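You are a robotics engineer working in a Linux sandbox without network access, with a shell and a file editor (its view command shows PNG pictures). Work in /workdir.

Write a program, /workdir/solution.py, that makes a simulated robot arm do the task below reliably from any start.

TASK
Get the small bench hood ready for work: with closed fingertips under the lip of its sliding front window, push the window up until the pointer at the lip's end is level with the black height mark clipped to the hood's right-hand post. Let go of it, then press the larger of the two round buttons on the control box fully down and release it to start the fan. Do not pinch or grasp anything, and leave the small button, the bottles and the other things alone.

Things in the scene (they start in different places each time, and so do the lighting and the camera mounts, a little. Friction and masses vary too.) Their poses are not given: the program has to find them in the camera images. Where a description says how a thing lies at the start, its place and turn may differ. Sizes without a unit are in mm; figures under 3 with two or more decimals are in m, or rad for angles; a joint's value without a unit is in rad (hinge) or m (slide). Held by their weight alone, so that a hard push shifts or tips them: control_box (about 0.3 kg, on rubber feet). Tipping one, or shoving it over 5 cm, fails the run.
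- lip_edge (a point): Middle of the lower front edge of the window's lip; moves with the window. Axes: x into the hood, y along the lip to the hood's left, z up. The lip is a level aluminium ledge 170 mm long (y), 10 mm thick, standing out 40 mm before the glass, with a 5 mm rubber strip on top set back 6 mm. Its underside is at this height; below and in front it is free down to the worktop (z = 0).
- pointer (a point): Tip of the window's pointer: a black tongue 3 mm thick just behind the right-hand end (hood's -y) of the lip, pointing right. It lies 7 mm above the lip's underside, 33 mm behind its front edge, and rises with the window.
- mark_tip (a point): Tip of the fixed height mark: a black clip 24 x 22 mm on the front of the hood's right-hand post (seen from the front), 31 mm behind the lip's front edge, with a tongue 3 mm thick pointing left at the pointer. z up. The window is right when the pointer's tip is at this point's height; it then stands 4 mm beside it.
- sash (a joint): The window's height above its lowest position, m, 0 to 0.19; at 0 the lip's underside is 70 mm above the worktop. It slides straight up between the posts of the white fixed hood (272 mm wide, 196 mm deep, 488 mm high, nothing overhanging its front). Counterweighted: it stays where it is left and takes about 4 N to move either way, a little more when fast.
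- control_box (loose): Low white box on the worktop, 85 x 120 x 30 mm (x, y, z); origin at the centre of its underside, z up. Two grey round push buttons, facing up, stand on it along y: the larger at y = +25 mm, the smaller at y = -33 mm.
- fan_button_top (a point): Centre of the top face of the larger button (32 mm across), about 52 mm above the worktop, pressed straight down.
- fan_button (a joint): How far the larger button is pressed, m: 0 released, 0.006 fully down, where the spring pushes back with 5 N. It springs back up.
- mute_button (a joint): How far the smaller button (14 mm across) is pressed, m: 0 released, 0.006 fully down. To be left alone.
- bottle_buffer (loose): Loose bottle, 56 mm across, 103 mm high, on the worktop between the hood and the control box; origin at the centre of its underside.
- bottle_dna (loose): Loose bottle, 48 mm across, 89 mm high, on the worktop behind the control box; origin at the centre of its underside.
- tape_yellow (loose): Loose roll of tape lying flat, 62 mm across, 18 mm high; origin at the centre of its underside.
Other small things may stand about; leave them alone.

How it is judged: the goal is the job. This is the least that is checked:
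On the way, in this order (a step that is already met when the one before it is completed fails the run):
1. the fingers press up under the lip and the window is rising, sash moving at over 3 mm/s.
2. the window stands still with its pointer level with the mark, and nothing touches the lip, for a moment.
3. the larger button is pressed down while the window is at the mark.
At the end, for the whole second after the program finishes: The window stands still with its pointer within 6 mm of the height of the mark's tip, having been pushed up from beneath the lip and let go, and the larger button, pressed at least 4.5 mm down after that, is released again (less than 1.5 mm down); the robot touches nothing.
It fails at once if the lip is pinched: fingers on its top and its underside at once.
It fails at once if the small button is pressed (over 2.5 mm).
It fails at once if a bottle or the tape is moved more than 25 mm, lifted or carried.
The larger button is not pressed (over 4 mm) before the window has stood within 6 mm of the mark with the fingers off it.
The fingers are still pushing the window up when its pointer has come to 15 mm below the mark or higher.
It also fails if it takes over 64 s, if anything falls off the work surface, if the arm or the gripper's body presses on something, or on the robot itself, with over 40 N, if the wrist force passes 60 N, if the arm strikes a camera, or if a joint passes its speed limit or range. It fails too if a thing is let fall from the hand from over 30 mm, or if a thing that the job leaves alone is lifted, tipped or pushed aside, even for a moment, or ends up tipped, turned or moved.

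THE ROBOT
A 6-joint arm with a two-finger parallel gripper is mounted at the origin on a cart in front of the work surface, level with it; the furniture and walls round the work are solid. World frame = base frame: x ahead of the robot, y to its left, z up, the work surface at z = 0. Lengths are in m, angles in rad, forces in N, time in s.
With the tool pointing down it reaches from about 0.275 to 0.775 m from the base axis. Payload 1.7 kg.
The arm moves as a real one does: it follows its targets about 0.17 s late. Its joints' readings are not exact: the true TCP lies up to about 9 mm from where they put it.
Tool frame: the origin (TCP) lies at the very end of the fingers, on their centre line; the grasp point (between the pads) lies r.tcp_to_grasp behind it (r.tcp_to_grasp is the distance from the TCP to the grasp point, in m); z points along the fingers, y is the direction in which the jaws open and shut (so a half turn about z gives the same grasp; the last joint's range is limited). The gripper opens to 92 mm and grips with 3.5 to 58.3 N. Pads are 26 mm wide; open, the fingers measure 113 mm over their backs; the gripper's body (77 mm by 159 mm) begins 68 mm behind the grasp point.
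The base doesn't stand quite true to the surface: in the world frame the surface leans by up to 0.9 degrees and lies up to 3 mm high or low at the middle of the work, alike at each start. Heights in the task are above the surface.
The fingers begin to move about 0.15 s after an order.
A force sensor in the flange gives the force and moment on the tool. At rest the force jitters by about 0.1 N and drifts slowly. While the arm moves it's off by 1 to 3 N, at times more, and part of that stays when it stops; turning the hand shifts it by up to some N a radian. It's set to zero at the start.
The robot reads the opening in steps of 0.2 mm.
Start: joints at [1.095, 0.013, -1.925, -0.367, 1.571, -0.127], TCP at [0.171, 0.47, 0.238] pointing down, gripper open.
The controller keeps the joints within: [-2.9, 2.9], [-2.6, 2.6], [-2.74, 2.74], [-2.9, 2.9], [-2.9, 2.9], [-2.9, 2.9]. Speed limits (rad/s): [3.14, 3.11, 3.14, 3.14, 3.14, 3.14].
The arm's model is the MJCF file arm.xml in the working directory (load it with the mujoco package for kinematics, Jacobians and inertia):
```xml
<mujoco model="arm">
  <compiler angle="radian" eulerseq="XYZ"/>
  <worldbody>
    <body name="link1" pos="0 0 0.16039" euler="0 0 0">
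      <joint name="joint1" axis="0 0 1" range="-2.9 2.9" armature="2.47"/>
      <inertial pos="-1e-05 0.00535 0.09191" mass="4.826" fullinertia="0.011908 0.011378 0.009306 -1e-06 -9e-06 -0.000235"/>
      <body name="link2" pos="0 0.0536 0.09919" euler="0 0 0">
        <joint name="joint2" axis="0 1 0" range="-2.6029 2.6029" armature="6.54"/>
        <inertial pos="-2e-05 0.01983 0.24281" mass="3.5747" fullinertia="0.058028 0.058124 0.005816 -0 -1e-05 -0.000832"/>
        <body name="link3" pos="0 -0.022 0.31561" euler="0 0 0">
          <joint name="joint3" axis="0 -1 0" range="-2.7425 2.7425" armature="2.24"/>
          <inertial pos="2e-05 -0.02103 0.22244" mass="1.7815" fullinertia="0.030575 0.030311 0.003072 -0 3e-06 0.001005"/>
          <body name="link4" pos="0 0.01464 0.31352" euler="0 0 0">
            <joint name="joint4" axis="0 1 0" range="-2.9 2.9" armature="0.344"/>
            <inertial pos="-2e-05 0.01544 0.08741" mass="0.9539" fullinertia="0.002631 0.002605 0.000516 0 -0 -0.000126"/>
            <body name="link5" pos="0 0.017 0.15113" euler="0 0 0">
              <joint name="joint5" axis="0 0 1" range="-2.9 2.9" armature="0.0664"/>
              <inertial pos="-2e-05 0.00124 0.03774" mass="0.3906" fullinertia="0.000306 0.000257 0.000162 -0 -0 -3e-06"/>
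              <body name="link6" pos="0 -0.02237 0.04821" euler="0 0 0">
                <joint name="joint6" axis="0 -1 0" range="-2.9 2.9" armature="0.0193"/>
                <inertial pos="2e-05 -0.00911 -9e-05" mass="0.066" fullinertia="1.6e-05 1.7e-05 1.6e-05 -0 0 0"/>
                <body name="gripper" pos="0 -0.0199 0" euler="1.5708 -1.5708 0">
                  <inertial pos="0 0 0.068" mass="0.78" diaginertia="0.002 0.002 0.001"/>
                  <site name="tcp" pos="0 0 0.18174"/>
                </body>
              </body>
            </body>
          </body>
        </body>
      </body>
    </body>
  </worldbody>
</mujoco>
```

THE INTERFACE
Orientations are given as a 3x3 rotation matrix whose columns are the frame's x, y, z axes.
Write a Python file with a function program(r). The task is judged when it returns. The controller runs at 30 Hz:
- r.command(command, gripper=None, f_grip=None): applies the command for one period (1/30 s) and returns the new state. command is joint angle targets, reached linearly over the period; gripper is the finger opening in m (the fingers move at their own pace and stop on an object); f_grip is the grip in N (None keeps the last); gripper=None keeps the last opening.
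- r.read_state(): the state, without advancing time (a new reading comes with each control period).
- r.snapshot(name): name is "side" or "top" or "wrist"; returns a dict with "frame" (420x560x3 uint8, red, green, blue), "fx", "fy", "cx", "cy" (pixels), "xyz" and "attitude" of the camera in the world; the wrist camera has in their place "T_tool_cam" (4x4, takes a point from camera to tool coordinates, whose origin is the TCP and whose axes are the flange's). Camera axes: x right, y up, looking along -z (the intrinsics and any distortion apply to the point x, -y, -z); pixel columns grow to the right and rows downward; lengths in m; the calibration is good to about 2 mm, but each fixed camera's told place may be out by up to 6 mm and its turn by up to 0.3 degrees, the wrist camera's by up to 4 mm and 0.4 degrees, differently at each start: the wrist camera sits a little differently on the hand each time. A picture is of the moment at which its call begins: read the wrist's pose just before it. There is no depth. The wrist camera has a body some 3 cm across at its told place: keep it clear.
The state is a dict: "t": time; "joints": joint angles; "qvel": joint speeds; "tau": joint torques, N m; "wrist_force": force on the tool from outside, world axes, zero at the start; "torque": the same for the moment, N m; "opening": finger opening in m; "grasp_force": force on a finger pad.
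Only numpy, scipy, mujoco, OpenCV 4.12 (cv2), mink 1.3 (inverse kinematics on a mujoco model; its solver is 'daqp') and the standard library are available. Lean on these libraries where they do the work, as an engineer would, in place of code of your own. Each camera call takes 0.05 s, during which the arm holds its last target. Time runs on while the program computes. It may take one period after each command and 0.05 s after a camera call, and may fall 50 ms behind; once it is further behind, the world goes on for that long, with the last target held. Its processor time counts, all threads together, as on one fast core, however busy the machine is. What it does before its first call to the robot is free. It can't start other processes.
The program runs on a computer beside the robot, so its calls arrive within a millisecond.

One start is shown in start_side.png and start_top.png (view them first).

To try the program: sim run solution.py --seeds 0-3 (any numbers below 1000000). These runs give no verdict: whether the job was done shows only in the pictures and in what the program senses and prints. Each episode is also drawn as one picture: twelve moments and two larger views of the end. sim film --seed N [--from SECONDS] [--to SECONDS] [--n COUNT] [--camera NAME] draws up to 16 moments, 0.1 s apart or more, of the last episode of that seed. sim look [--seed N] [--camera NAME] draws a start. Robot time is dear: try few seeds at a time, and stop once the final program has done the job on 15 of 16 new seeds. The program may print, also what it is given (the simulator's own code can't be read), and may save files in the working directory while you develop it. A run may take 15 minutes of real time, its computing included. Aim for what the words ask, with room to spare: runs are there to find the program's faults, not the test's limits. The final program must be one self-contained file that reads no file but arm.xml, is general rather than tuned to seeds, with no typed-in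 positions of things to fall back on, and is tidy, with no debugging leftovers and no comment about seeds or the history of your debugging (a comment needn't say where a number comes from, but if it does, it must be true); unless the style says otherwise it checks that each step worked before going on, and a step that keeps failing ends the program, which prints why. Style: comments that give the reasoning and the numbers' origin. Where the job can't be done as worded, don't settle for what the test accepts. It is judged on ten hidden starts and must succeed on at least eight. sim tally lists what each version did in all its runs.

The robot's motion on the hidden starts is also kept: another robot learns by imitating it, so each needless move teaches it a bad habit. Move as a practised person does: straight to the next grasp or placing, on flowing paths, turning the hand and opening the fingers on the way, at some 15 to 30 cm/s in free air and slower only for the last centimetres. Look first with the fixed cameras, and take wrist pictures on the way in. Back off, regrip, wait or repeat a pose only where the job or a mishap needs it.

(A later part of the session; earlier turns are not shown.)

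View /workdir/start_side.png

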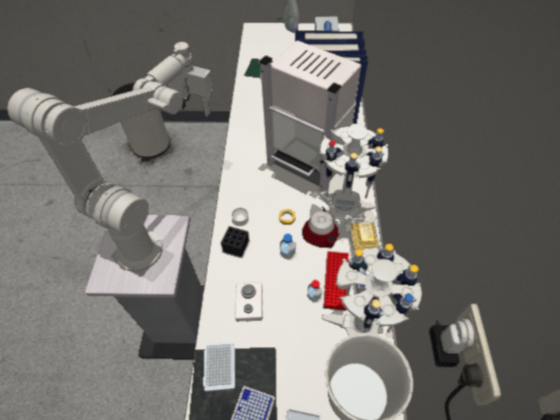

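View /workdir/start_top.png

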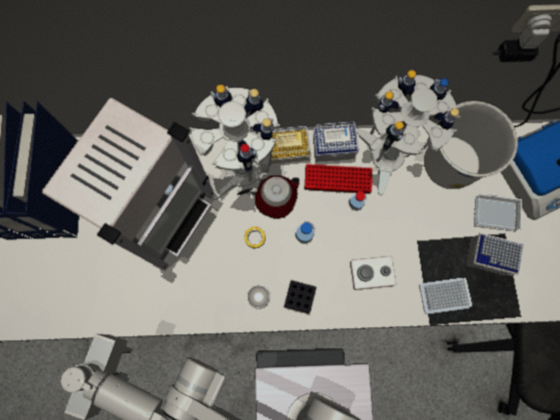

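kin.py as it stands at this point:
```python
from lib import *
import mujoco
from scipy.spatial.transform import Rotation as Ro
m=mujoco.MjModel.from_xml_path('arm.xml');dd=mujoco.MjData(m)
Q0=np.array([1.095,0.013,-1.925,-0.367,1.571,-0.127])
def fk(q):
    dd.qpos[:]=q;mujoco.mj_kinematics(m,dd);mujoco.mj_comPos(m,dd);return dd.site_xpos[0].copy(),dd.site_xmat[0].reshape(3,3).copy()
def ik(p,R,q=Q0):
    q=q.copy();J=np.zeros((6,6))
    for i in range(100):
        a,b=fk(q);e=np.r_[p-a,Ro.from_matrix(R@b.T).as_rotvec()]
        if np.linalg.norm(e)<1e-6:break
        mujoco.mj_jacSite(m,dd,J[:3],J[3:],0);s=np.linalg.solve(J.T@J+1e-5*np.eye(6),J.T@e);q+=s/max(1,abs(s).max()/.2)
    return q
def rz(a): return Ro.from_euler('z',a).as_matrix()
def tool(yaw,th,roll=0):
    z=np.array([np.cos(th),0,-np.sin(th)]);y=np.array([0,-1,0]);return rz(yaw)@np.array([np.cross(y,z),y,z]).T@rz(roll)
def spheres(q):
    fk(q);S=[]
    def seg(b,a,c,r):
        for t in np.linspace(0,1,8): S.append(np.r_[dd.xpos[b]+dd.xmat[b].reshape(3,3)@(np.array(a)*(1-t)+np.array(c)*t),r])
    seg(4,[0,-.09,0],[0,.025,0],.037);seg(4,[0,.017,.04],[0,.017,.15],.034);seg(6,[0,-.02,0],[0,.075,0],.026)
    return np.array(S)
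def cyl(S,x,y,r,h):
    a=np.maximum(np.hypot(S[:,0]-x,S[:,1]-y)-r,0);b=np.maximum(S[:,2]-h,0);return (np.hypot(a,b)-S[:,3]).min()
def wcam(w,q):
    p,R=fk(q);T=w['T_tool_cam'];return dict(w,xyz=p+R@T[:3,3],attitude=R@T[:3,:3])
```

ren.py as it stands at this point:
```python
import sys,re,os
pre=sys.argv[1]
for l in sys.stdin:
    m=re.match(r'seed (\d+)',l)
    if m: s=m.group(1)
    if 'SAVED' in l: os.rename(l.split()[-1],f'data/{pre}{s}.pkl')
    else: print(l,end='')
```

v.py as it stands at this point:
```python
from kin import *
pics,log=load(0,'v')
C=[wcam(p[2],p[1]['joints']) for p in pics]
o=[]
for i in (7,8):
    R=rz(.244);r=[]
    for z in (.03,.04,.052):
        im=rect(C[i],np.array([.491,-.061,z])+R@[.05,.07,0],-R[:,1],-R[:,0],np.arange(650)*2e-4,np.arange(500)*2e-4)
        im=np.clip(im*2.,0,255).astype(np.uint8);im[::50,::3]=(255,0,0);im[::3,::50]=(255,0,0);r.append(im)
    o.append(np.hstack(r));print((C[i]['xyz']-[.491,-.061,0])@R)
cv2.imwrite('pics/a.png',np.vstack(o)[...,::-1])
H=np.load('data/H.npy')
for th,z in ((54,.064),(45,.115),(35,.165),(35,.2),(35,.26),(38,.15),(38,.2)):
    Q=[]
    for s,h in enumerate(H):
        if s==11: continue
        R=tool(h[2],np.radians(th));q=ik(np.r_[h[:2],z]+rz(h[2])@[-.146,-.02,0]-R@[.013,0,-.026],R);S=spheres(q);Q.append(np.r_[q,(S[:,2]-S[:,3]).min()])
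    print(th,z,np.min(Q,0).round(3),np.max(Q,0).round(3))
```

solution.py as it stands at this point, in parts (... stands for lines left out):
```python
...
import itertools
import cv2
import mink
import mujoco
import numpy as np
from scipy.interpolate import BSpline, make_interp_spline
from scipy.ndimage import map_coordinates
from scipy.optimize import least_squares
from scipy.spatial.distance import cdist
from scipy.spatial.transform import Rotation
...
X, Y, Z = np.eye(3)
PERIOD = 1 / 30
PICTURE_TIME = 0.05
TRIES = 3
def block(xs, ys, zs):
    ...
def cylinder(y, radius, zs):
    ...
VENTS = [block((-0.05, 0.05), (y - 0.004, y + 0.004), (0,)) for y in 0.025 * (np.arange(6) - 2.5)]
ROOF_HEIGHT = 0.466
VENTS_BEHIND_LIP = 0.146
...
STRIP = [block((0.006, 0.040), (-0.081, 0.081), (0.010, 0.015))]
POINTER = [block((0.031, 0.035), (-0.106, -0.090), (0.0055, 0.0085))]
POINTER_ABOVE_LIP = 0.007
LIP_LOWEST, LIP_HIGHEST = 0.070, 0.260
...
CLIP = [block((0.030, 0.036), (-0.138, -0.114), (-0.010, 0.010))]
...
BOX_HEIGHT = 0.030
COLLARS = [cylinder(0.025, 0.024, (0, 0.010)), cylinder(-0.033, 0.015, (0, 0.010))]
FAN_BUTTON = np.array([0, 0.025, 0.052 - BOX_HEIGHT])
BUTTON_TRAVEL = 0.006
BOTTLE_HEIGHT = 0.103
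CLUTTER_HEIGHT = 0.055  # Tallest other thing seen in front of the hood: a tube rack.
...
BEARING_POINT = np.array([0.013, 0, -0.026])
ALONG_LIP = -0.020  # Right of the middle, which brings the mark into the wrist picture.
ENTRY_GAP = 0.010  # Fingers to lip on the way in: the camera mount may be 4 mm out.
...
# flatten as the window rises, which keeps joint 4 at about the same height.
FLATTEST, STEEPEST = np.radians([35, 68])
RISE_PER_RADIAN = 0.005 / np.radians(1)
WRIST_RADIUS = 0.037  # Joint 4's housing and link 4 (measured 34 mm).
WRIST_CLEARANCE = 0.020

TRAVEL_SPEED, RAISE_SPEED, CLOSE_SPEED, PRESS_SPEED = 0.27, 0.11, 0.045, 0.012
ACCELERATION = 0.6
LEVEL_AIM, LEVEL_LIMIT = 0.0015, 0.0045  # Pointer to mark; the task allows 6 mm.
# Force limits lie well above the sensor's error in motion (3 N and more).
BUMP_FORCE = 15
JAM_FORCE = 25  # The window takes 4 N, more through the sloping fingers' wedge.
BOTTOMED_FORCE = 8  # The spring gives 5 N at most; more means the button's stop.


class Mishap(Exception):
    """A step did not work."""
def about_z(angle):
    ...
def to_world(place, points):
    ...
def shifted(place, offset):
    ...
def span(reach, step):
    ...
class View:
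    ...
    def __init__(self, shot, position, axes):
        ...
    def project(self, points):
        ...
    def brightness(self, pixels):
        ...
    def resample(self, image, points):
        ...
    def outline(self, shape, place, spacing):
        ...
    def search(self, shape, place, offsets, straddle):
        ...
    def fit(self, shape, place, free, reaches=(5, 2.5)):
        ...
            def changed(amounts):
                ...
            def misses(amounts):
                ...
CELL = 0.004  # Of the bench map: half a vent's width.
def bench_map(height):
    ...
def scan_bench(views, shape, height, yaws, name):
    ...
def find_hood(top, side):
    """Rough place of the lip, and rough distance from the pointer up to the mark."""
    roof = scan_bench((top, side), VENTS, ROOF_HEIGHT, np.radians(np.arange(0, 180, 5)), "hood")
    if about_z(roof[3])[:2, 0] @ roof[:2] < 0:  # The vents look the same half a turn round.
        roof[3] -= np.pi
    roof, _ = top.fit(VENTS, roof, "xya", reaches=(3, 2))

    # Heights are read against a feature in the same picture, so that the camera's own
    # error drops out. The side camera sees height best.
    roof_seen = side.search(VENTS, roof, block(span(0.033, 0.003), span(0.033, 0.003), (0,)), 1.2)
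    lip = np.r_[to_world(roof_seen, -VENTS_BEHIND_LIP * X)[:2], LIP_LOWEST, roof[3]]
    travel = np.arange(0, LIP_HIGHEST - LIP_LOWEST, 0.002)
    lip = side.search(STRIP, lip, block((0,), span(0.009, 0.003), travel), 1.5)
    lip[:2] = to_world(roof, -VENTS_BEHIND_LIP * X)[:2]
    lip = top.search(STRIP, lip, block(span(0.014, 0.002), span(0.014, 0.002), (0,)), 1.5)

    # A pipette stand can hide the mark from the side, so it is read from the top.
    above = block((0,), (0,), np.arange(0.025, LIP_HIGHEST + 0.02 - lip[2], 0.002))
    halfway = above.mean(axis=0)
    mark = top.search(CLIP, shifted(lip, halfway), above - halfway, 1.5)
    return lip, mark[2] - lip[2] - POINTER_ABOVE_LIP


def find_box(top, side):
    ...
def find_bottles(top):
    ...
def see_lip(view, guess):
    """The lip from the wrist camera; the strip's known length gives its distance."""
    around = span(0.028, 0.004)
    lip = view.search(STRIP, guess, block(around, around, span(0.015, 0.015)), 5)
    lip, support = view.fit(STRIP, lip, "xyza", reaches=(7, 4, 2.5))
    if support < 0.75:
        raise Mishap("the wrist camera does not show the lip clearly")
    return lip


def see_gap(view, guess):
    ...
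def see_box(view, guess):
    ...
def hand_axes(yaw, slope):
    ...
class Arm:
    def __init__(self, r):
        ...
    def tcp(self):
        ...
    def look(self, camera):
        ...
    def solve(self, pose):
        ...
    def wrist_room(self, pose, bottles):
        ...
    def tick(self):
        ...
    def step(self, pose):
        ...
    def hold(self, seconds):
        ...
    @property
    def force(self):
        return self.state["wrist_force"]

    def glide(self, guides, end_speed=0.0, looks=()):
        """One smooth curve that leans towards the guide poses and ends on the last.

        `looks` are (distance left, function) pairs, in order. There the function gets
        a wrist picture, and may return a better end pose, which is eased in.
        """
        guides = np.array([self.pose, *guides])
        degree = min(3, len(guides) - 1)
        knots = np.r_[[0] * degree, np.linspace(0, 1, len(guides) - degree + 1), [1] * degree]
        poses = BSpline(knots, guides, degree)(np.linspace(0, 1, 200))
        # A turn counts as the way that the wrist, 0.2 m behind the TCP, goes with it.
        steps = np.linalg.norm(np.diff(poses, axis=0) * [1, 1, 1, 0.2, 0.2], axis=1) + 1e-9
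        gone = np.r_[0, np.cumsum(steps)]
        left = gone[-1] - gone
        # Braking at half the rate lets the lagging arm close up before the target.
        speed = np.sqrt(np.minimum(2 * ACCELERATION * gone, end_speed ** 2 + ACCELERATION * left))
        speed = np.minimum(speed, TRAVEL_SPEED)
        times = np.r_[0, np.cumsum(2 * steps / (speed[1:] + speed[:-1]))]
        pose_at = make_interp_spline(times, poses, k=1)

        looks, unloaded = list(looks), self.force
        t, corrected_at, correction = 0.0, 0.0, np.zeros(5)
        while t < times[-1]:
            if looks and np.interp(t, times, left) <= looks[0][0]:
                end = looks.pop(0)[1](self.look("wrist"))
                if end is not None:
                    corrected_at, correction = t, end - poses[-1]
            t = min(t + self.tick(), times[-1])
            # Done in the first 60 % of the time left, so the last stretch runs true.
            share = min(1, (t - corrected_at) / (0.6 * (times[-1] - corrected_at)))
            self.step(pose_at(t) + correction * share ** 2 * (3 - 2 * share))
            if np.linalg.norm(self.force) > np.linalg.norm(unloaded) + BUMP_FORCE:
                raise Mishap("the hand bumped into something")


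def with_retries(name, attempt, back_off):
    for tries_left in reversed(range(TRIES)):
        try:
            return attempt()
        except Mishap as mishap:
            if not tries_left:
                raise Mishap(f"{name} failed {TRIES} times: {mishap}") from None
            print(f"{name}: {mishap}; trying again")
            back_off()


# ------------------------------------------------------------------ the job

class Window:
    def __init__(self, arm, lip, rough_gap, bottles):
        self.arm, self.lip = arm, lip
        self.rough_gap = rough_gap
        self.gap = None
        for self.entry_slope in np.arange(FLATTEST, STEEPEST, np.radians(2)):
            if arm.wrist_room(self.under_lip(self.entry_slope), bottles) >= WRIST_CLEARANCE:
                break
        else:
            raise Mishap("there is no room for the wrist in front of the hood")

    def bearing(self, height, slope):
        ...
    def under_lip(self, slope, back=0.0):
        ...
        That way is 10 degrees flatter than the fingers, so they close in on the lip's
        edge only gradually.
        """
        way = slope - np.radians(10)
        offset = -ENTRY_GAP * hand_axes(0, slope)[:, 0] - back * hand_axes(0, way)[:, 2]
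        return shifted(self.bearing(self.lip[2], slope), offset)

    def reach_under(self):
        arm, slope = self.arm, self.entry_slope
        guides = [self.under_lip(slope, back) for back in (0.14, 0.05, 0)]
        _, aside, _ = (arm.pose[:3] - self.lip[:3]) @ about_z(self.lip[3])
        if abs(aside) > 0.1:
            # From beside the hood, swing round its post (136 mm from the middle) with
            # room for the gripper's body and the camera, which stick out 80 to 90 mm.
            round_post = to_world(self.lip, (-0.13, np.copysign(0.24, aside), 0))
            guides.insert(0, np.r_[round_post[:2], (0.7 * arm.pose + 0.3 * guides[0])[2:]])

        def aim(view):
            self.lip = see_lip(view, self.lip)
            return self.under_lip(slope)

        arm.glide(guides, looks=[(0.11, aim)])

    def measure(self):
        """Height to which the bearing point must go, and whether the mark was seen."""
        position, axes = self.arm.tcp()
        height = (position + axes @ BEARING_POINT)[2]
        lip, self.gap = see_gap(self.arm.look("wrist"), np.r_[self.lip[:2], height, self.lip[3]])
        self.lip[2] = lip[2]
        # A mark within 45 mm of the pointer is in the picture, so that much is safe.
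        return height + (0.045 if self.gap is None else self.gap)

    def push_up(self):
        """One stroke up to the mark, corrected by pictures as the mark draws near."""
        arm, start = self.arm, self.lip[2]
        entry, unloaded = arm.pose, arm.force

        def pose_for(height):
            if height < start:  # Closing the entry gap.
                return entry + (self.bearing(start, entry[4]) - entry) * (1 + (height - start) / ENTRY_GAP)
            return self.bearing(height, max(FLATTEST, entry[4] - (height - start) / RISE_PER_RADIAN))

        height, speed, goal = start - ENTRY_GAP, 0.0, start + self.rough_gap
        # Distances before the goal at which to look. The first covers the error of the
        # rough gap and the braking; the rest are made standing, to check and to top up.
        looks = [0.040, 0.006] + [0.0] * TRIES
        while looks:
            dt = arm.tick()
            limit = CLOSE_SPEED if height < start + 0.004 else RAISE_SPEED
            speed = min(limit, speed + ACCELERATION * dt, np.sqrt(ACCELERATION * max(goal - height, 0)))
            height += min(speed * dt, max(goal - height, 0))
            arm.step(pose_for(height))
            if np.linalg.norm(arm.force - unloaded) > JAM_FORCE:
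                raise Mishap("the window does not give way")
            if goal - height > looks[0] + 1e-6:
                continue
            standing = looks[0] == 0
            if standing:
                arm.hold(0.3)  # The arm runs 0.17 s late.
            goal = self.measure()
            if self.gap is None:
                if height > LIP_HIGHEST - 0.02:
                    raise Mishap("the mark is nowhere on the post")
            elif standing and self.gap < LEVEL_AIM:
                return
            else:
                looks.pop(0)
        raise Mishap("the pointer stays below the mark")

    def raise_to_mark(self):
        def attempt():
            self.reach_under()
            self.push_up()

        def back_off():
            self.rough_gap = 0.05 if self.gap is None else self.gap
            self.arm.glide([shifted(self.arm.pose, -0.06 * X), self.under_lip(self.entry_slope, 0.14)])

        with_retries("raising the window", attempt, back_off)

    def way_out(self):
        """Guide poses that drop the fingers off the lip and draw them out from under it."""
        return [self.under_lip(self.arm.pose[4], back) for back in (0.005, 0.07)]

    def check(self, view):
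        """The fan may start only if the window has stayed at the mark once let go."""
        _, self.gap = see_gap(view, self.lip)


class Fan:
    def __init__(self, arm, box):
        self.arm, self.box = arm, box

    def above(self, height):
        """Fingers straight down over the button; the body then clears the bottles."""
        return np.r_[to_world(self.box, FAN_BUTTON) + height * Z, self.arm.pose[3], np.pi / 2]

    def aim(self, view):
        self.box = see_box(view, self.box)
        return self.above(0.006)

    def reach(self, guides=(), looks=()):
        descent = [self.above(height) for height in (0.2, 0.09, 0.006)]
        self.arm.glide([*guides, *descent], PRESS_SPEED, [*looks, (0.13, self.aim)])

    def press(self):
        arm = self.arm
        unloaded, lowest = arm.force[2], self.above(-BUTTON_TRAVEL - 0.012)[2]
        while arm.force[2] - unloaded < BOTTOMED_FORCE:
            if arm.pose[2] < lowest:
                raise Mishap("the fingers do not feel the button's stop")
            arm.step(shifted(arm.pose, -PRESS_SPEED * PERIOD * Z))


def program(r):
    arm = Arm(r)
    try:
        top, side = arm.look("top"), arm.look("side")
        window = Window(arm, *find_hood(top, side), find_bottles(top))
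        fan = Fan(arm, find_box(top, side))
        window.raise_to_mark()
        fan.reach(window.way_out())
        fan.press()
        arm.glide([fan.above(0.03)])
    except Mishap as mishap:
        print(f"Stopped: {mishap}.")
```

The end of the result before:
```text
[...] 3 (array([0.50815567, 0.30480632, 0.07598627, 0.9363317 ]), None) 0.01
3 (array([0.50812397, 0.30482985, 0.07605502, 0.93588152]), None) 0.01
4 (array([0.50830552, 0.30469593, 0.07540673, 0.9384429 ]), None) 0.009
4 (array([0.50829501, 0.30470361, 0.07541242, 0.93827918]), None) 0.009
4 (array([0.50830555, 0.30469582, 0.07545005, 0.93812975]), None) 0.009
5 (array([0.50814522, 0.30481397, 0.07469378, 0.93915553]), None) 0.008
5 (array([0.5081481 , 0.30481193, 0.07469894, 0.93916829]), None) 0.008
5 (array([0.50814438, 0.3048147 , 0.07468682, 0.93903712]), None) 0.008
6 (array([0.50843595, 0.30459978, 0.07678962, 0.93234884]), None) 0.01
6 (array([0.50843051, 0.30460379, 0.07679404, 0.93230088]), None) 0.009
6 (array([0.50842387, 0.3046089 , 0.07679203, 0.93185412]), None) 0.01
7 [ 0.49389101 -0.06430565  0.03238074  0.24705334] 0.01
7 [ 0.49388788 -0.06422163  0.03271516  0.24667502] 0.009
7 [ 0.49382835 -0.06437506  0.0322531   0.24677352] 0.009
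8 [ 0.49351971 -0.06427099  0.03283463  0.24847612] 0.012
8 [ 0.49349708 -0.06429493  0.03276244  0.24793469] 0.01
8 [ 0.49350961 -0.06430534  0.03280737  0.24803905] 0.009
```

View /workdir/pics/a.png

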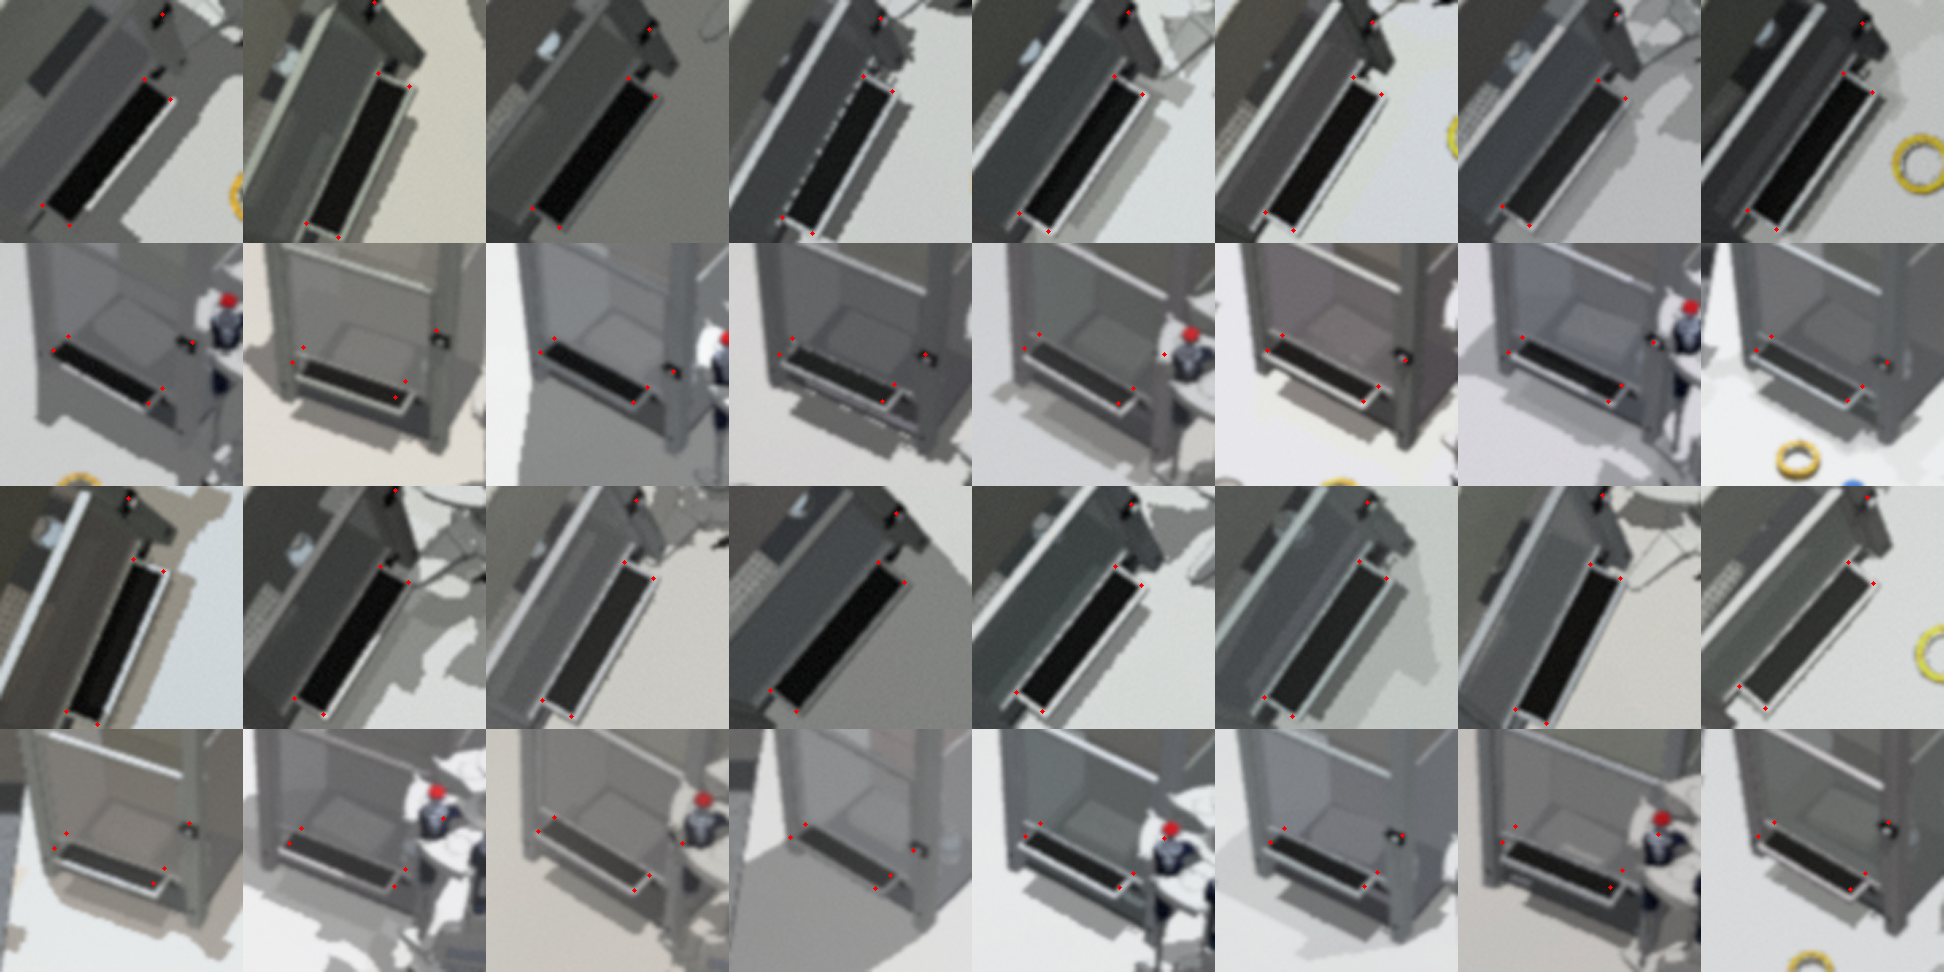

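```bash
cd /workdir; python3 - <<'E'
s=open('solution.py').read()
def rep(a,b):
    global s
    assert a in s,a
    s=s.replace(a,b)
rep("block(span(0.014, 0.002), span(0.014, 0.002), (0,))","block(span(0.014, 0.002), span(0.034, 0.002), (0,))")
rep("span(0.015, 0.015)","span(0.021, 0.007)")
rep('''        `looks` are (distance left, function) pairs, in order. There the function gets
        a wrist picture, and may return a better end pose, which is eased in.''','''        `looks` are (distance, function) pairs, in order; a negative distance counts
        from the end. There the function gets a wrist picture, and the last one may
        return a better end pose, which is eased in.''')
rep("np.interp(t, times, left) <= looks[0][0]","np.interp(t, times, gone) >= looks[0][0] % gone[-1]")
s=s[:s.index("def with_retries")]+s[s.index("# ------------------------------------------------------------------ the job"):]
rep('''        self.arm, self.lip = arm, lip
        self.rough_gap = rough_gap
        self.gap = None
        for self.entry_slope in np.arange(FLATTEST, STEEPEST, np.radians(2)):
            if arm.wrist_room(self.under_lip(self.entry_slope), bottles) >= WRIST_CLEARANCE:
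                break
        else:
            raise Mishap("there is no room for the wrist in front of the hood")
''','''        self.arm, self.bottles = arm, bottles
        self.lip, self.gap = lip, rough_gap  # Kept at the latest measurement.
        self.at_mark = False
''')
rep('''    def reach_under(self):
        arm, slope = self.arm, self.entry_slope
''','''    def entry_slope(self):
        for slope in np.arange(FLATTEST, STEEPEST, np.radians(1.5)):
            if self.arm.wrist_room(self.under_lip(slope), self.bottles) >= WRIST_CLEARANCE:
                return slope
        raise Mishap("there is no room for the wrist in front of the hood")

    def reach_under(self):
        arm, slope = self.arm, self.entry_slope()
''')
rep("            return self.under_lip(slope)\n","            return self.under_lip(self.entry_slope())\n")
rep("(0.11, aim)","(-0.11, aim)")
s=s[:s.index("    def measure(self)")]+'''    def measure(self):
        """The bearing point's present height, and the gap that is seen at that height."""
        position, axes = self.arm.tcp()
        height = (position + axes @ BEARING_POINT)[2]
        lip, gap = see_gap(self.arm.look("wrist"), np.r_[self.lip[:2], height, self.lip[3]])
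        self.lip[2] = lip[2]
        return height, gap

    def push_up(self):
        """One stroke up to the mark, corrected by pictures as the mark draws near."""
        arm, start = self.arm, self.lip[2]
        entry, unloaded = arm.pose, arm.force

        def pose_for(height):
            if height < start:  # Closing the entry gap.
                return entry + (self.bearing(start, entry[4]) - entry) * (1 + (height - start) / ENTRY_GAP)
            return self.bearing(height, max(FLATTEST, entry[4] - (height - start) / RISE_PER_RADIAN))

        height, speed, goal = start - ENTRY_GAP, 0.0, start + self.gap
        # Distances before the goal at which to look. The first covers the error of the
        # rough gap and the braking; those at zero are made standing, to check the result
        # and only if need be to top it up.
        looks = [0.040, 0.006] + [0] * TRIES
        while looks:
            dt, left = arm.tick(), max(goal - height, 0)
            limit = CLOSE_SPEED if height < start + 0.004 else RAISE_SPEED
            speed = min(limit, speed + ACCELERATION * dt, np.sqrt(ACCELERATION * left))
            height += min(speed * dt, left)
            arm.step(pose_for(height))
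            if np.linalg.norm(arm.force - unloaded) > JAM_FORCE:
                raise Mishap("the window does not give way")
            if height < start or goal - height > looks[0] + 1e-6:
                continue
            standing = looks[0] == 0
            if standing:
                arm.hold(SETTLING_TIME)
            reached, gap = self.measure()
            if gap is None:
                if height > LIP_HIGHEST - IN_SIGHT:
                    raise Mishap("the wrist camera does not show the mark")
                gap = IN_SIGHT
            elif standing and gap < LEVEL_AIM:
                return
            else:
                looks.pop(0)
            goal = reached + gap
        raise Mishap("the pointer stays below the mark")

    def way_out(self):
        """Guide poses that drop the fingers off the lip and draw them out from under it."""
        return [self.under_lip(self.arm.pose[4], back) for back in (0.005, 0.07)]

    def check(self, view):
        """The fan may be started only if the window has stayed at the mark once let go."""
        _, gap = see_gap(view, self.lip)
        if gap is None or abs(gap) > LEVEL_LIMIT:
            raise Mishap("the pointer is not seen level with the mark")
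        self.gap, self.at_mark = gap, True

    def back_off(self):
        """After a mishap: stand back from the lip and see how the window was left."""
        arm = self.arm
        arm.glide([shifted(arm.pose, -0.06 * X), self.under_lip(self.entry_slope(), 0.12)])
        arm.hold(SETTLING_TIME)
        view = arm.look("wrist")
        heights = np.arange(LIP_LOWEST, LIP_HIGHEST, 0.005) - self.lip[2]
        self.lip = see_lip(view, view.search(STRIP, self.lip, block((0,), (0,), heights), 5))
        _, gap = see_gap(view, self.lip)
        self.gap = IN_SIGHT if gap is None else gap
        if self.gap < -LEVEL_LIMIT:
            raise Mishap("the window is above the mark, and pushing up cannot mend that")
        self.at_mark = self.gap < LEVEL_LIMIT


class Fan:
    def __init__(self, arm, box):
        self.arm, self.box = arm, box

    def above(self, height):
        """Fingers straight down over the button; the gripper's body then clears the bottles."""
        return np.r_[to_world(self.box, FAN_BUTTON) + height * Z, self.arm.pose[3], np.pi / 2]

    def reach(self, guides=(), looks=()):
        """Arc over the bottles to just above the button, arriving at pressing speed."""
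        def aim(view):
            self.box = see_box(view, self.box)
            return self.above(BUTTON_STANDOFF)

        descent = [self.above(height) for height in (0.17, 0.08, BUTTON_STANDOFF)]
        self.arm.glide([*guides, *descent], PRESS_SPEED, [*looks, (-0.13, aim)])

    def press(self):
        """Down until the button's stop is felt, then off it."""
        arm = self.arm
        unloaded, lowest = arm.force[2], self.above(-BUTTON_TRAVEL - 2 * BUTTON_STANDOFF)[2]
        while arm.force[2] - unloaded < BOTTOMED_FORCE:
            if arm.pose[2] < lowest:
                raise Mishap("the fingers do not feel the button's stop")
            arm.step(shifted(arm.pose, -PRESS_SPEED * PERIOD * Z))
        arm.glide([self.above(0.03)])

    def back_off(self):
        self.arm.glide([np.r_[self.arm.pose[:2], self.above(0.17)[2:]]])


def do_job(window, fan):
    for tries_left in reversed(range(TRIES)):
        try:
            if window.at_mark:
                fan.reach()
            else:
                window.reach_under()
                window.push_up()
                # 30 mm on, the fingers are off the lip and the mark is still in sight.
                fan.reach(window.way_out(), [(0.03, window.check)])
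            return fan.press()
        except Mishap as mishap:
            if not tries_left:
                raise
            print(f"Trying again: {mishap}.")
            (fan if window.at_mark else window).back_off()


def program(r):
    arm = Arm(r)
    try:
        top, side = arm.look("top"), arm.look("side")
        window = Window(arm, *find_hood(top, side), find_bottles(top))
        do_job(window, Fan(arm, find_box(top, side)))
        print(f"Done: pointer {-1000 * window.gap:+.1f} mm from the mark, fan button pressed and released.")
    except Mishap as mishap:
        print(f"Stopped: {mishap}.")
'''
rep("TRIES = 3\n","SETTLING_TIME = 0.3  # The arm follows its targets 0.17 s late.\nTRIES = 3\n")
rep("# Force limits","IN_SIGHT = 0.045  # While pushing, a mark this near the pointer is in the wrist picture.\nBUTTON_STANDOFF = 0.006  # Covers the wrist camera's mounting error.\n# Force limits")
open('solution.py','w').write(s)
E
cat > clear.py <<'E'
from kin import *
import itertools
def boxd(P,lo,hi): return np.linalg.norm(np.maximum(np.maximum(np.array(lo)-P,P-np.array(hi)),0),axis=1)
BODY=np.array(list(itertools.product(np.linspace(-.0385,.0385,4),np.linspace(-.08,.08,9),np.linspace(-.17,-.0795,4))))
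FING=np.array(list(itertools.product((-.013,.013),(-.012,.012),np.linspace(-.08,0,17))))
def clearance(q,lip):
    S=spheres(q);p,R=fk(q)
    A=np.vstack([S,np.c_[p+BODY@R.T,np.zeros(len(BODY))],np.r_[p+R@[.072,.026,-.161],.02],np.c_[p+FING@R.T,np.zeros(len(FING))]])
    L=(A[:,:3]-[lip[0],lip[1],0])@rz(lip[3]);n=len(FING)
    post=min((boxd(L,[.03,.11,0],[.23,.136,.49])-A[:,3]).min(),(boxd(L,[.022,-.138,0],[.23,-.11,.49])-A[:,3]).min())
    glass=(boxd(L,[.038,-.11,0],[.23,.11,.49])-A[:,3]).min()
    l=boxd(L,[0,-.085,lip[2]],[.04,.085,lip[2]+.012])-A[:,3]
    return [post,glass,l[:-n].min(),min(cyl(A,.75,.18,.115,.38),cyl(A,.77,-.3,.115,.38)),cyl(A,.63,.07,.06,.11),(A[:-n,2]-A[:-n,3]).min(),A[-n:,2].min(),cyl(A,0,0,.09,.33),l[-n:].min()]
NAMES='post glass body-lip carousel vortex armz fingerz base'
if __name__=='__main__':
  import solution as S
  print(NAMES)
  for s in range(16):
    d=load(s);top,side=[S.View(d[n],d[n]['xyz'],d[n]['attitude']) for n in('top','side')]
    lip,g=S.find_hood(top,side);lip[2]-=.008;box=S.find_box(top,side);goal=lip[2]+g;C=[];Q=[]
    class R:
        q=Q0.copy();q1=Q0.copy();f=np.zeros(3)
        def read_state(s):return dict(joints=s.q.copy(),wrist_force=s.f.copy(),opening=0)
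        def snapshot(s,n):return d[n]
        def command(s,q,**k):
            s.q1=s.q1+.33*(q-s.q1);s.q=s.q+.33*(s.q1-s.q);p,M=fk(s.q);b=p+M@S.BEARING_POINT
            if ((p+.013*M[:,0]-lip[:3])@rz(lip[3]))[0]>0 and np.linalg.norm(b[:2]-lip[:2])<.04:
                lip[2]=max(lip[2],b[2]+((b-lip[:3])@rz(lip[3]))[0]*np.tan(np.arcsin(-M[2,2])))
            s.f[2]=max(0,.046-p[2])*5000*(p[1]<.1);C.append(clearance(s.q,lip));Q.append(s.q);return s.read_state()
    S.see_lip=lambda v,g:lip.copy();S.see_gap=lambda v,g:(lip.copy(),goal-lip[2]);S.see_box=lambda v,g:box
    S.program(R());print(s,(np.min(C,0)[:-1]*1000).round(),round(len(Q)/30,1),np.min(Q,0)[2:4].round(2),(abs(np.diff(Q,axis=0)).max()*30).round(2))
E
export OPENBLAS_NUM_THREADS=1; python3 clear.py
```

```text
post glass body-lip carousel vortex armz fingerz base
Done: pointer -0.6 mm from the mark, fan button pressed and released.
0 [37. 17. 45. 66. 76. 83. 35. 44.] 8.8 [-2.57 -2.23] 1.77
Done: pointer -0.7 mm from the mark, fan button pressed and released.
1 [ 43.  16.  46. 107. 109.  77.  44.  60.] 9.0 [-2.52 -2.14] 1.42
Done: pointer -0.8 mm from the mark, fan button pressed and released.
2 [41. 17. 46. 88. 39. 78. 44. 51.] 8.2 [-2.55 -2.28] 1.72
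Trying again: a pose is out of the arm's reach.
Stopped: a pose is out of the arm's reach.
3 [ 75.  99. 197. 325. 341. 262. 195.  -1.] 1.1 [-2.66 -0.92] 0.98
Done: pointer -0.7 mm from the mark, fan button pressed and released.
4 [44. 16. 46. 62. 70. 77. 44. 46.] 8.6 [-2.56 -2.2 ] 1.66
Trying again: a pose is out of the arm's reach.
Stopped: a pose is out of the arm's reach.
5 [ 80. 102. 199. 311. 326. 251. 186. -10.] 1.2 [-2.69 -1.08] 1.14
Done: pointer -0.7 mm from the mark, fan button pressed and released.
6 [41. 17. 46. 60. 66. 79. 44. 27.] 9.2 [-2.61 -2.17] 1.52
Done: pointer -0.9 mm from the mark, fan button pressed and released.
7 [ 36.  17.  45. 156.  82.  79.  29.   6.] 8.1 [-2.71 -2.47] 2.23
Done: pointer -0.8 mm from the mark, fan button pressed and released.
8 [ 37.  17.  45. 150. 114.  77.  35.  53.] 8.7 [-2.54 -2.29] 1.68
Done: pointer -0.6 mm from the mark, fan button pressed and released.
9 [44. 17. 46. 19. 27. 81. 44. 40.] 9.5 [-2.55 -1.98] 1.32
Done: pointer -0.8 mm from the mark, fan button pressed and released.
10 [ 34.  17.  45.  44.  64. 114.  44.  60.] 8.5 [-2.48 -2.1 ] 1.7
Trying again: a pose is out of the arm's reach.
Done: pointer -0.8 mm from the mark, fan button pressed and released.
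11 [ 34.  18.  45. 171. 201.  77.  28.   4.] 10.2 [-2.72 -2.45] 2.25
Done: pointer -0.6 mm from the mark, fan button pressed and released.
12 [41. 17. 46. 60. 95. 83. 44. 84.] 9.1 [-2.43 -2.1 ] 1.35
Done: pointer -0.7 mm from the mark, fan button pressed and released.
13 [ 40.  17.  46.  75. 124.  81.  44.  69.] 9.0 [-2.5  -2.25] 1.48
Done: pointer -0.7 mm from the mark, fan button pressed and released.
14 [48. 17. 47. 30. 40. 80. 44. 31.] 9.2 [-2.58 -1.98] 1.35
Trying again: a pose is out of the arm's reach.
Stopped: a pose is out of the arm's reach.
15 [ 73.  96. 208. 340. 357. 255. 187.  -4.] 1.1 [-2.67 -0.97] 1.05
```

```bash
cd /workdir; cat > opt.py <<'E'
from clear import *
import solution as S
from scipy.interpolate import BSpline
from scipy.optimize import minimize
D=np.radians
class R:
    def read_state(s):return dict(joints=Q0.copy())
arm=S.Arm(R());W=[]
for x,y,a,z in [(.48,.4,52,.07),(.48,.4,66,.07),(.48,.4,52,.11),(.48,.4,66,.11),(.46,.48,52,.07),(.46,.5,66,.1),(.46,.56,66,.1),(.46,.56,52,.07),(.62,.42,60,.09),(.55,.45,58,.09)]:
    w=S.Window(arm,S.shifted(np.array([x,y,z,D(a)]),[-.146,0,0]),.1,np.zeros((0,3)));W.append((w,w.entry_slope()))
def curve(g,n=22):
    return BSpline(np.r_[[0]*3,np.linspace(0,1,len(g)-2),[1]*3],np.array(g),3)(np.linspace(0,1,n))
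def ev(v,show=False):
    c=0
    for w,s in W:
        e=w.under_lip(s)
        A=np.r_[S.to_world(w.lip,[v[0],v[1],0])[:2],v[2],arm.pose[3],v[3]*5]
        B=S.shifted(e,[v[4],v[5],v[6]])+[0,0,0,0,v[7]*5]
        P=curve([arm.pose,A,B,w.under_lip(s,.045)+[0,0,0,0,v[8]*5],e]);q=Q0;C=[]
        for p in P: q=ik(p[:3],S.hand_axes(*p[3:]),q);C.append(clearance(q,w.lip)+[q[2]])
        m=np.min(C,0);L=np.linalg.norm(np.diff(P,axis=0)*[1,1,1,.2,.2],axis=1).sum()
        c+=L+300*(np.maximum(0,np.array([.04,.017,.04,.009,-2.55])-m[[0,1,7,8,9]])**2@[1,1,1,20,.1])
        if show:print((m[:-1]*1000).round(),m[-1].round(2),L.round(3))
    return c
v=np.array([-.08,.2,.238,D(80)/5,-.07,.03,.13,D(15)/5,0.01]);ev(v,1)
r=minimize(ev,v,method='L-BFGS-B',options=dict(maxiter=25,eps=1e-3));print(r.x.round(3),np.degrees(r.x[[3,7,8]]*5));ev(r.x,1)
E
export OPENBLAS_NUM_THREADS=1; time python3 opt.py
```

```text
[ 28.  31.  45. 179. 162.  78.  28.   7.  10.] -2.69 0.462
[ 18.  28.  45. 134. 111.  69.  27.   4.  10.] -2.66 0.521
[ 28.  28.  45. 183. 166.  82.  66.  -3.  10.] -2.72 0.455
[ 19.  24.  46. 136. 112.  77.  66.  -4.  10.] -2.69 0.517
[ 23.  32.  44. 215. 227.  79.  28.  54.  10.] -2.55 0.39
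[ 25.  28.  45. 180. 179.  80.  56.  51.  10.] -2.53 0.422
[ 38.  28.  45. 204. 218.  80.  57.  98.  10.] -2.38 0.38
[ 39.  32.  44. 250. 277.  82.  29. 119.  10.] -2.34 0.357
[ 48.  28.  45.  21.  35.  79.  46. 121.  10.] -2.27 0.561
[ 45.  28.  45. 103. 112.  76.  47.  84.  10.] -2.42 0.482
[-0.122  0.201  0.242  0.265 -0.015  0.042  0.139  0.119  0.033] [75.80945767 34.08358063  9.37376936]
[ 35.  23.  45. 179. 162.  78.  28.  51.  10.] -2.54 0.481
[ 33.  28.  45. 134. 111.  69.  27.  37.   9.] -2.54 0.537
[ 42.  28.  45. 183. 166.  82.  66.  43.   9.] -2.59 0.471
[ 36.  24.  46. 136. 112.  77.  66.  32.   8.] -2.55 0.53
[ 23.  19.  44. 215. 227.  79.  28.  89.  10.] -2.42 0.411
[ 31.  28.  45. 180. 179.  80.  56.  80.   9.] -2.39 0.439
[ 42.  28.  45. 204. 218.  80.  57. 121.   9.] -2.25 0.397
[ 36.  16.  44. 250. 277.  82.  29. 149.  10.] -2.21 0.37
[ 47.  28.  45.  21.  36.  79.  46. 122.   9.] -2.24 0.572
[ 45.  28.  45. 103. 112.  76.  47. 105.   9.] -2.31 0.495

real	2m9.576s
user	2m9.451s
sys	0m0.052s
```

```bash
cd /workdir; cat > ed.py <<'E'
s=open('solution.py').read()
def rep(a,b):
    global s
    assert s.count(a)==1,(s.count(a),a)
    s=s.replace(a,b);open('solution.py','w').write(s)
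def between(a,b,new):
    i=s.index(a);rep(s[i:s.index(b,i)],new)
E
python3 - <<'E'
from ed import *
between("    def reach_under","        def aim(view):\n            self.lip",'''    def reach_under(self):
        """Come down in front of the lip and tip the fingers in under it.

        Tipping them draws joint 4 back towards the base, so it is left until late: done
        further out, it would fold the elbow to its limit when the hood stands near.
        """
        arm, slope = self.arm, self.entry_slope()
        entry = self.under_lip(slope)
        guides = [np.r_[self.under_lip(slope, 0.045)[:4], slope + np.radians(8)], entry]
        _, aside, _ = (arm.pose[:3] - self.lip[:3]) @ about_z(self.lip[3])
        if abs(aside) > 0.136:
            # From beyond the hood's post, swing round it. In a model of arm and hood
            # these guides keep some 3 cm between the post and the gripper or camera.
            side = np.sign(aside)
            round_post = to_world(self.lip, (-0.125, 0.21 * side, 0))
            guides = [np.r_[round_post[:2], arm.pose[2:4], np.radians(80)],
                      np.r_[shifted(entry, (-0.04, 0.04 * side, 0.14))[:4], np.radians(80)], *guides]

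''')
rep("(-0.11, aim)","(-0.14, aim)")
rep('''        return [self.under_lip(self.arm.pose[4], back) for back in (0.005, 0.07)]
''','''        slope = self.arm.pose[4]
        # The hand begins to right itself once clear, which keeps the elbow open.
        return [self.under_lip(slope, 0.005), self.under_lip(slope, 0.04),
                np.r_[self.under_lip(slope, 0.13)[:4], np.radians(65)]]
''')
E
cat > tail.py <<'E'


# ---- development harness
import pickle as _pk, os as _os, time as _tm
_program = program
VERIFY = False
def program(r):
    log, pics, seen, W = [], [], [], []
    class P:
        def read_state(s): return r.read_state()
        def command(s, q, **k):
            st = r.command(q, **k); log.append((np.array(q), st)); return st
        def snapshot(s, n):
            st = r.read_state(); sh = r.snapshot(n); pics.append((n, st, sh)); return sh
    def wrap(n):
        f = globals()[n]
        def g(*a):
            seen.append([n, len(pics) - 1, np.array(a[1]) if n[0] == 's' else None, None])
            out = f(*a); seen[-1][3] = _pk.loads(_pk.dumps(out))
            print('%.2f' % pics[-1][1]['t'], n, [None if o is None else np.round(o, 4).tolist() for o in out]); return out
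        globals()[n] = g
    for n in ('find_hood', 'find_box', 'see_lip', 'see_gap', 'see_box'): wrap(n)
    try: _program(P())
    finally:
        n = 'data/r%d_%d.pkl' % (_os.getpid(), _tm.time() * 1000); _pk.dump((pics, log, seen), open(n, 'wb')); print('SAVED', n)
E
cat > go.sh <<'E'
cat solution.py tail.py $2 > dev.py; sim run dev.py --seeds $1 | python3 ren.py r
E
cat > show.py <<'E'
import sys,solution as S
from kin import *
rows=[]
for s in sys.argv[1:]:
    pics,log,seen=load(s,'r');o=[]
    for n,i,g,out in seen[2:]:
        c=wcam(pics[i][2],pics[i][1]['joints']);v=S.View(c,c['xyz'],c['attitude']);im=c['frame'].copy()
        def dr(sh,p):
            for u in v.project(S.to_world(p,v.outline(sh,p,4)[0])):cv2.circle(im,tuple(u.round().astype(int)),1,(255,0,0),-1)
        if out is not None:
            if n=='see_lip':dr(S.STRIP,out)
            if n=='see_box':dr(S.COLLARS,out)
            if n=='see_gap':
                dr(S.STRIP+S.POINTER,out[0])
                if out[1] is not None: dr(S.CLIP,S.shifted(out[0],[0,0,out[1]+.007]))
        o.append(im)
    o+=[o[0]*0]*(-len(o)%3);rows+=[np.hstack(o[i:i+3]) for i in range(0,len(o),3)]
cv2.imwrite('pics/a.png',np.vstack(rows)[...,::-1])
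E
cat > tr.py <<'E'
import sys
from kin import *
pics,log,seen=load(sys.argv[1],'r');P=np.array([fk(s['joints'])[0] for q,s in log]);T=np.array([s['t'] for q,s in log])
for i,(q,s) in enumerate(log):
    if i and (i%3==0 or i>len(log)-60): print(round(s['t'],2),(P[i]*1000).round(1),((fk(q)[0]-P[i])*1000).round(1),round(np.linalg.norm(P[i]-P[i-1])/(T[i]-T[i-1])*1000),s['wrist_force'].round(1))
E
export OPENBLAS_NUM_THREADS=1; python3 clear.py | grep -v Done
```

```text
post glass body-lip carousel vortex armz fingerz base
0 [ 37.  17.  45.  66.  76.  84.  35. 103.] 8.8 [-2.36 -2.23] 2.08
1 [ 43.  16.  46. 112. 109.  78.  44. 123.] 9.0 [-2.28 -2.14] 1.78
2 [ 41.  17.  46.  84.  39.  79.  44. 109.] 8.3 [-2.36 -2.29] 1.98
3 [43. 17. 46. 92. 91. 82. 44. 73.] 8.9 [-2.48 -2.27] 2.21
4 [ 44.  16.  46.  62.  70.  78.  44. 118.] 8.7 [-2.3 -2.2] 1.99
5 [ 41.  17.  46. 108. 104.  80.  44.  59.] 8.7 [-2.52 -2.35] 2.29
6 [ 41.  17.  46.  60.  67.  80.  44. 109.] 9.3 [-2.32 -2.17] 1.92
7 [ 36.  17.  45. 156.  82.  80.  29.  40.] 8.2 [-2.59 -2.47] 2.43
8 [ 37.  17.  45. 155. 114.  78.  35.  73.] 8.7 [-2.44 -2.29] 1.87
9 [ 44.  17.  46.  19.  31.  82.  44. 121.] 9.6 [-2.25 -1.98] 1.7
10 [ 34.  17.  45.  44.  64. 114.  44. 122.] 8.6 [-2.29 -2.1 ] 1.96
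11 [ 34.  18.  45. 209. 215.  78.  28.   8.] 8.8 [-2.64 -2.44] 1.77
12 [ 41.  17.  46.  60.  97.  84.  44. 126.] 9.1 [-2.29 -2.1 ] 1.65
13 [ 40.  17.  46.  75. 142.  83.  44.  92.] 9.1 [-2.38 -2.25] 1.83
14 [ 48.  17.  47.  30.  44.  81.  44. 121.] 9.2 [-2.25 -1.98] 1.7
15 [ 37.  16.  45. 132. 124.  82.  33.  26.] 9.2 [-2.61 -2.47] 2.67
```

```bash
cd /workdir; python3 - <<'E'
from ed import *
between("        slope = self.arm.pose[4]\n","\n    def check",'''        return [self.under_lip(self.arm.pose[4], back) for back in (0.005, 0.055)]
''')
rep('''        descent = [self.above(height) for height in (0.17, 0.08, BUTTON_STANDOFF)]
        self.arm.glide([*guides, *descent], PRESS_SPEED, [*looks, (-0.13, aim)])
''','''        descent = [self.above(height) for height in (0.15, 0.06, BUTTON_STANDOFF)]
        self.arm.glide([*guides, *descent], PRESS_SPEED, [*looks, (-0.12, aim)])

    def halfway(self):
        """Guide pose for swinging over from the hood about the base.

        A straight line would cramp the elbow after a near hood, and pass close to the
        tall things at the back of the bench after a far one.
        """
        pose = self.arm.pose
        middle = pose[:2] + self.box[:2]
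        return np.r_[middle * EASY_REACH / np.linalg.norm(middle), pose[2] + 0.05, pose[3], np.radians(70)]
''')
rep("fan.reach(window.way_out(), ","fan.reach([*window.way_out(), fan.halfway()], ")
rep("ACCELERATION = 0.6\n","ACCELERATION = 0.6\nJOINT_SPEED = 2.2  # 70 % of the joints' limit.\nEASY_REACH = 0.5  # About the middle of the arm's reach.\n")
between("        looks, unloaded = list(looks)","            if np.linalg.norm(self.force)",'''        looks, unloaded = list(looks), self.force
        t, corrected_at, correction = 0.0, 0.0, np.zeros(5)

        def pose_at(time):
            # Eased in over 60 % of the time left, so that the last stretch runs true.
            share = min(1, (time - corrected_at) / (0.6 * (times[-1] - corrected_at)))
            return planned(min(time, times[-1])) + correction * share ** 2 * (3 - 2 * share)

        while t < times[-1]:
            if looks and np.interp(t, times, gone) >= looks[0][0] % gone[-1]:
                end = looks.pop(0)[1](self.look("wrist"))
                if end is not None:
                    corrected_at, correction = t, end - poses[-1]
            # Near the base, joint 4 has to turn fast; the hand slows down for it.
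            fastest = np.abs(self.solve(pose_at(t + PERIOD)) - self.joints).max() / PERIOD
            t += min(self.tick(), PERIOD * JOINT_SPEED / max(fastest, 1e-6))
            self.step(pose_at(t))
''')
rep("pose_at = make_interp","planned = make_interp")
E
export OPENBLAS_NUM_THREADS=1; python3 clear.py | grep -v Done
```

```text
post glass body-lip carousel vortex armz fingerz base
0 [ 37.  17.  45.  66.  76.  84.  35. 109.] 8.8 [-2.36 -2.23] 1.96
1 [ 43.  16.  46.  93. 109.  78.  44. 121.] 9.0 [-2.29 -2.14] 1.6
2 [ 41.  17.  46.  86.  39.  79.  44. 111.] 8.2 [-2.36 -2.29] 1.83
3 [43. 17. 46. 92. 91. 82. 44. 73.] 8.8 [-2.44 -2.27] 1.96
4 [ 44.  16.  46.  62.  70.  78.  44. 116.] 8.7 [-2.32 -2.2 ] 1.87
5 [ 41.  17.  46. 108. 104.  80.  44.  74.] 8.7 [-2.46 -2.35] 2.05
6 [ 41.  17.  46.  60.  67.  80.  44. 109.] 9.3 [-2.34 -2.17] 1.69
7 [ 36.  17.  45. 119.  82.  80.  29.  76.] 8.1 [-2.48 -2.47] 2.12
8 [ 37.  17.  45. 112. 114.  78.  35.  96.] 8.7 [-2.4  -2.29] 1.7
9 [ 44.  17.  46.  19.  31.  82.  44. 121.] 9.5 [-2.25 -1.98] 1.48
10 [ 34.  17.  45.  44.  64. 114.  44. 118.] 8.5 [-2.31 -2.1 ] 1.88
11 [ 34.  18.  45. 134. 128.  78.  28.  71.] 8.8 [-2.5  -2.44] 1.62
12 [ 41.  17.  46.  59.  97.  84.  44. 121.] 9.1 [-2.29 -2.1 ] 1.54
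13 [ 40.  17.  46.  75. 127.  83.  44. 100.] 9.0 [-2.39 -2.25] 1.65
14 [ 48.  17.  47.  30.  44.  81.  44. 121.] 9.2 [-2.25 -1.98] 1.58
15 [ 37.  16.  45. 132. 124.  82.  33.  55.] 9.2 [-2.54 -2.47] 2.13
```

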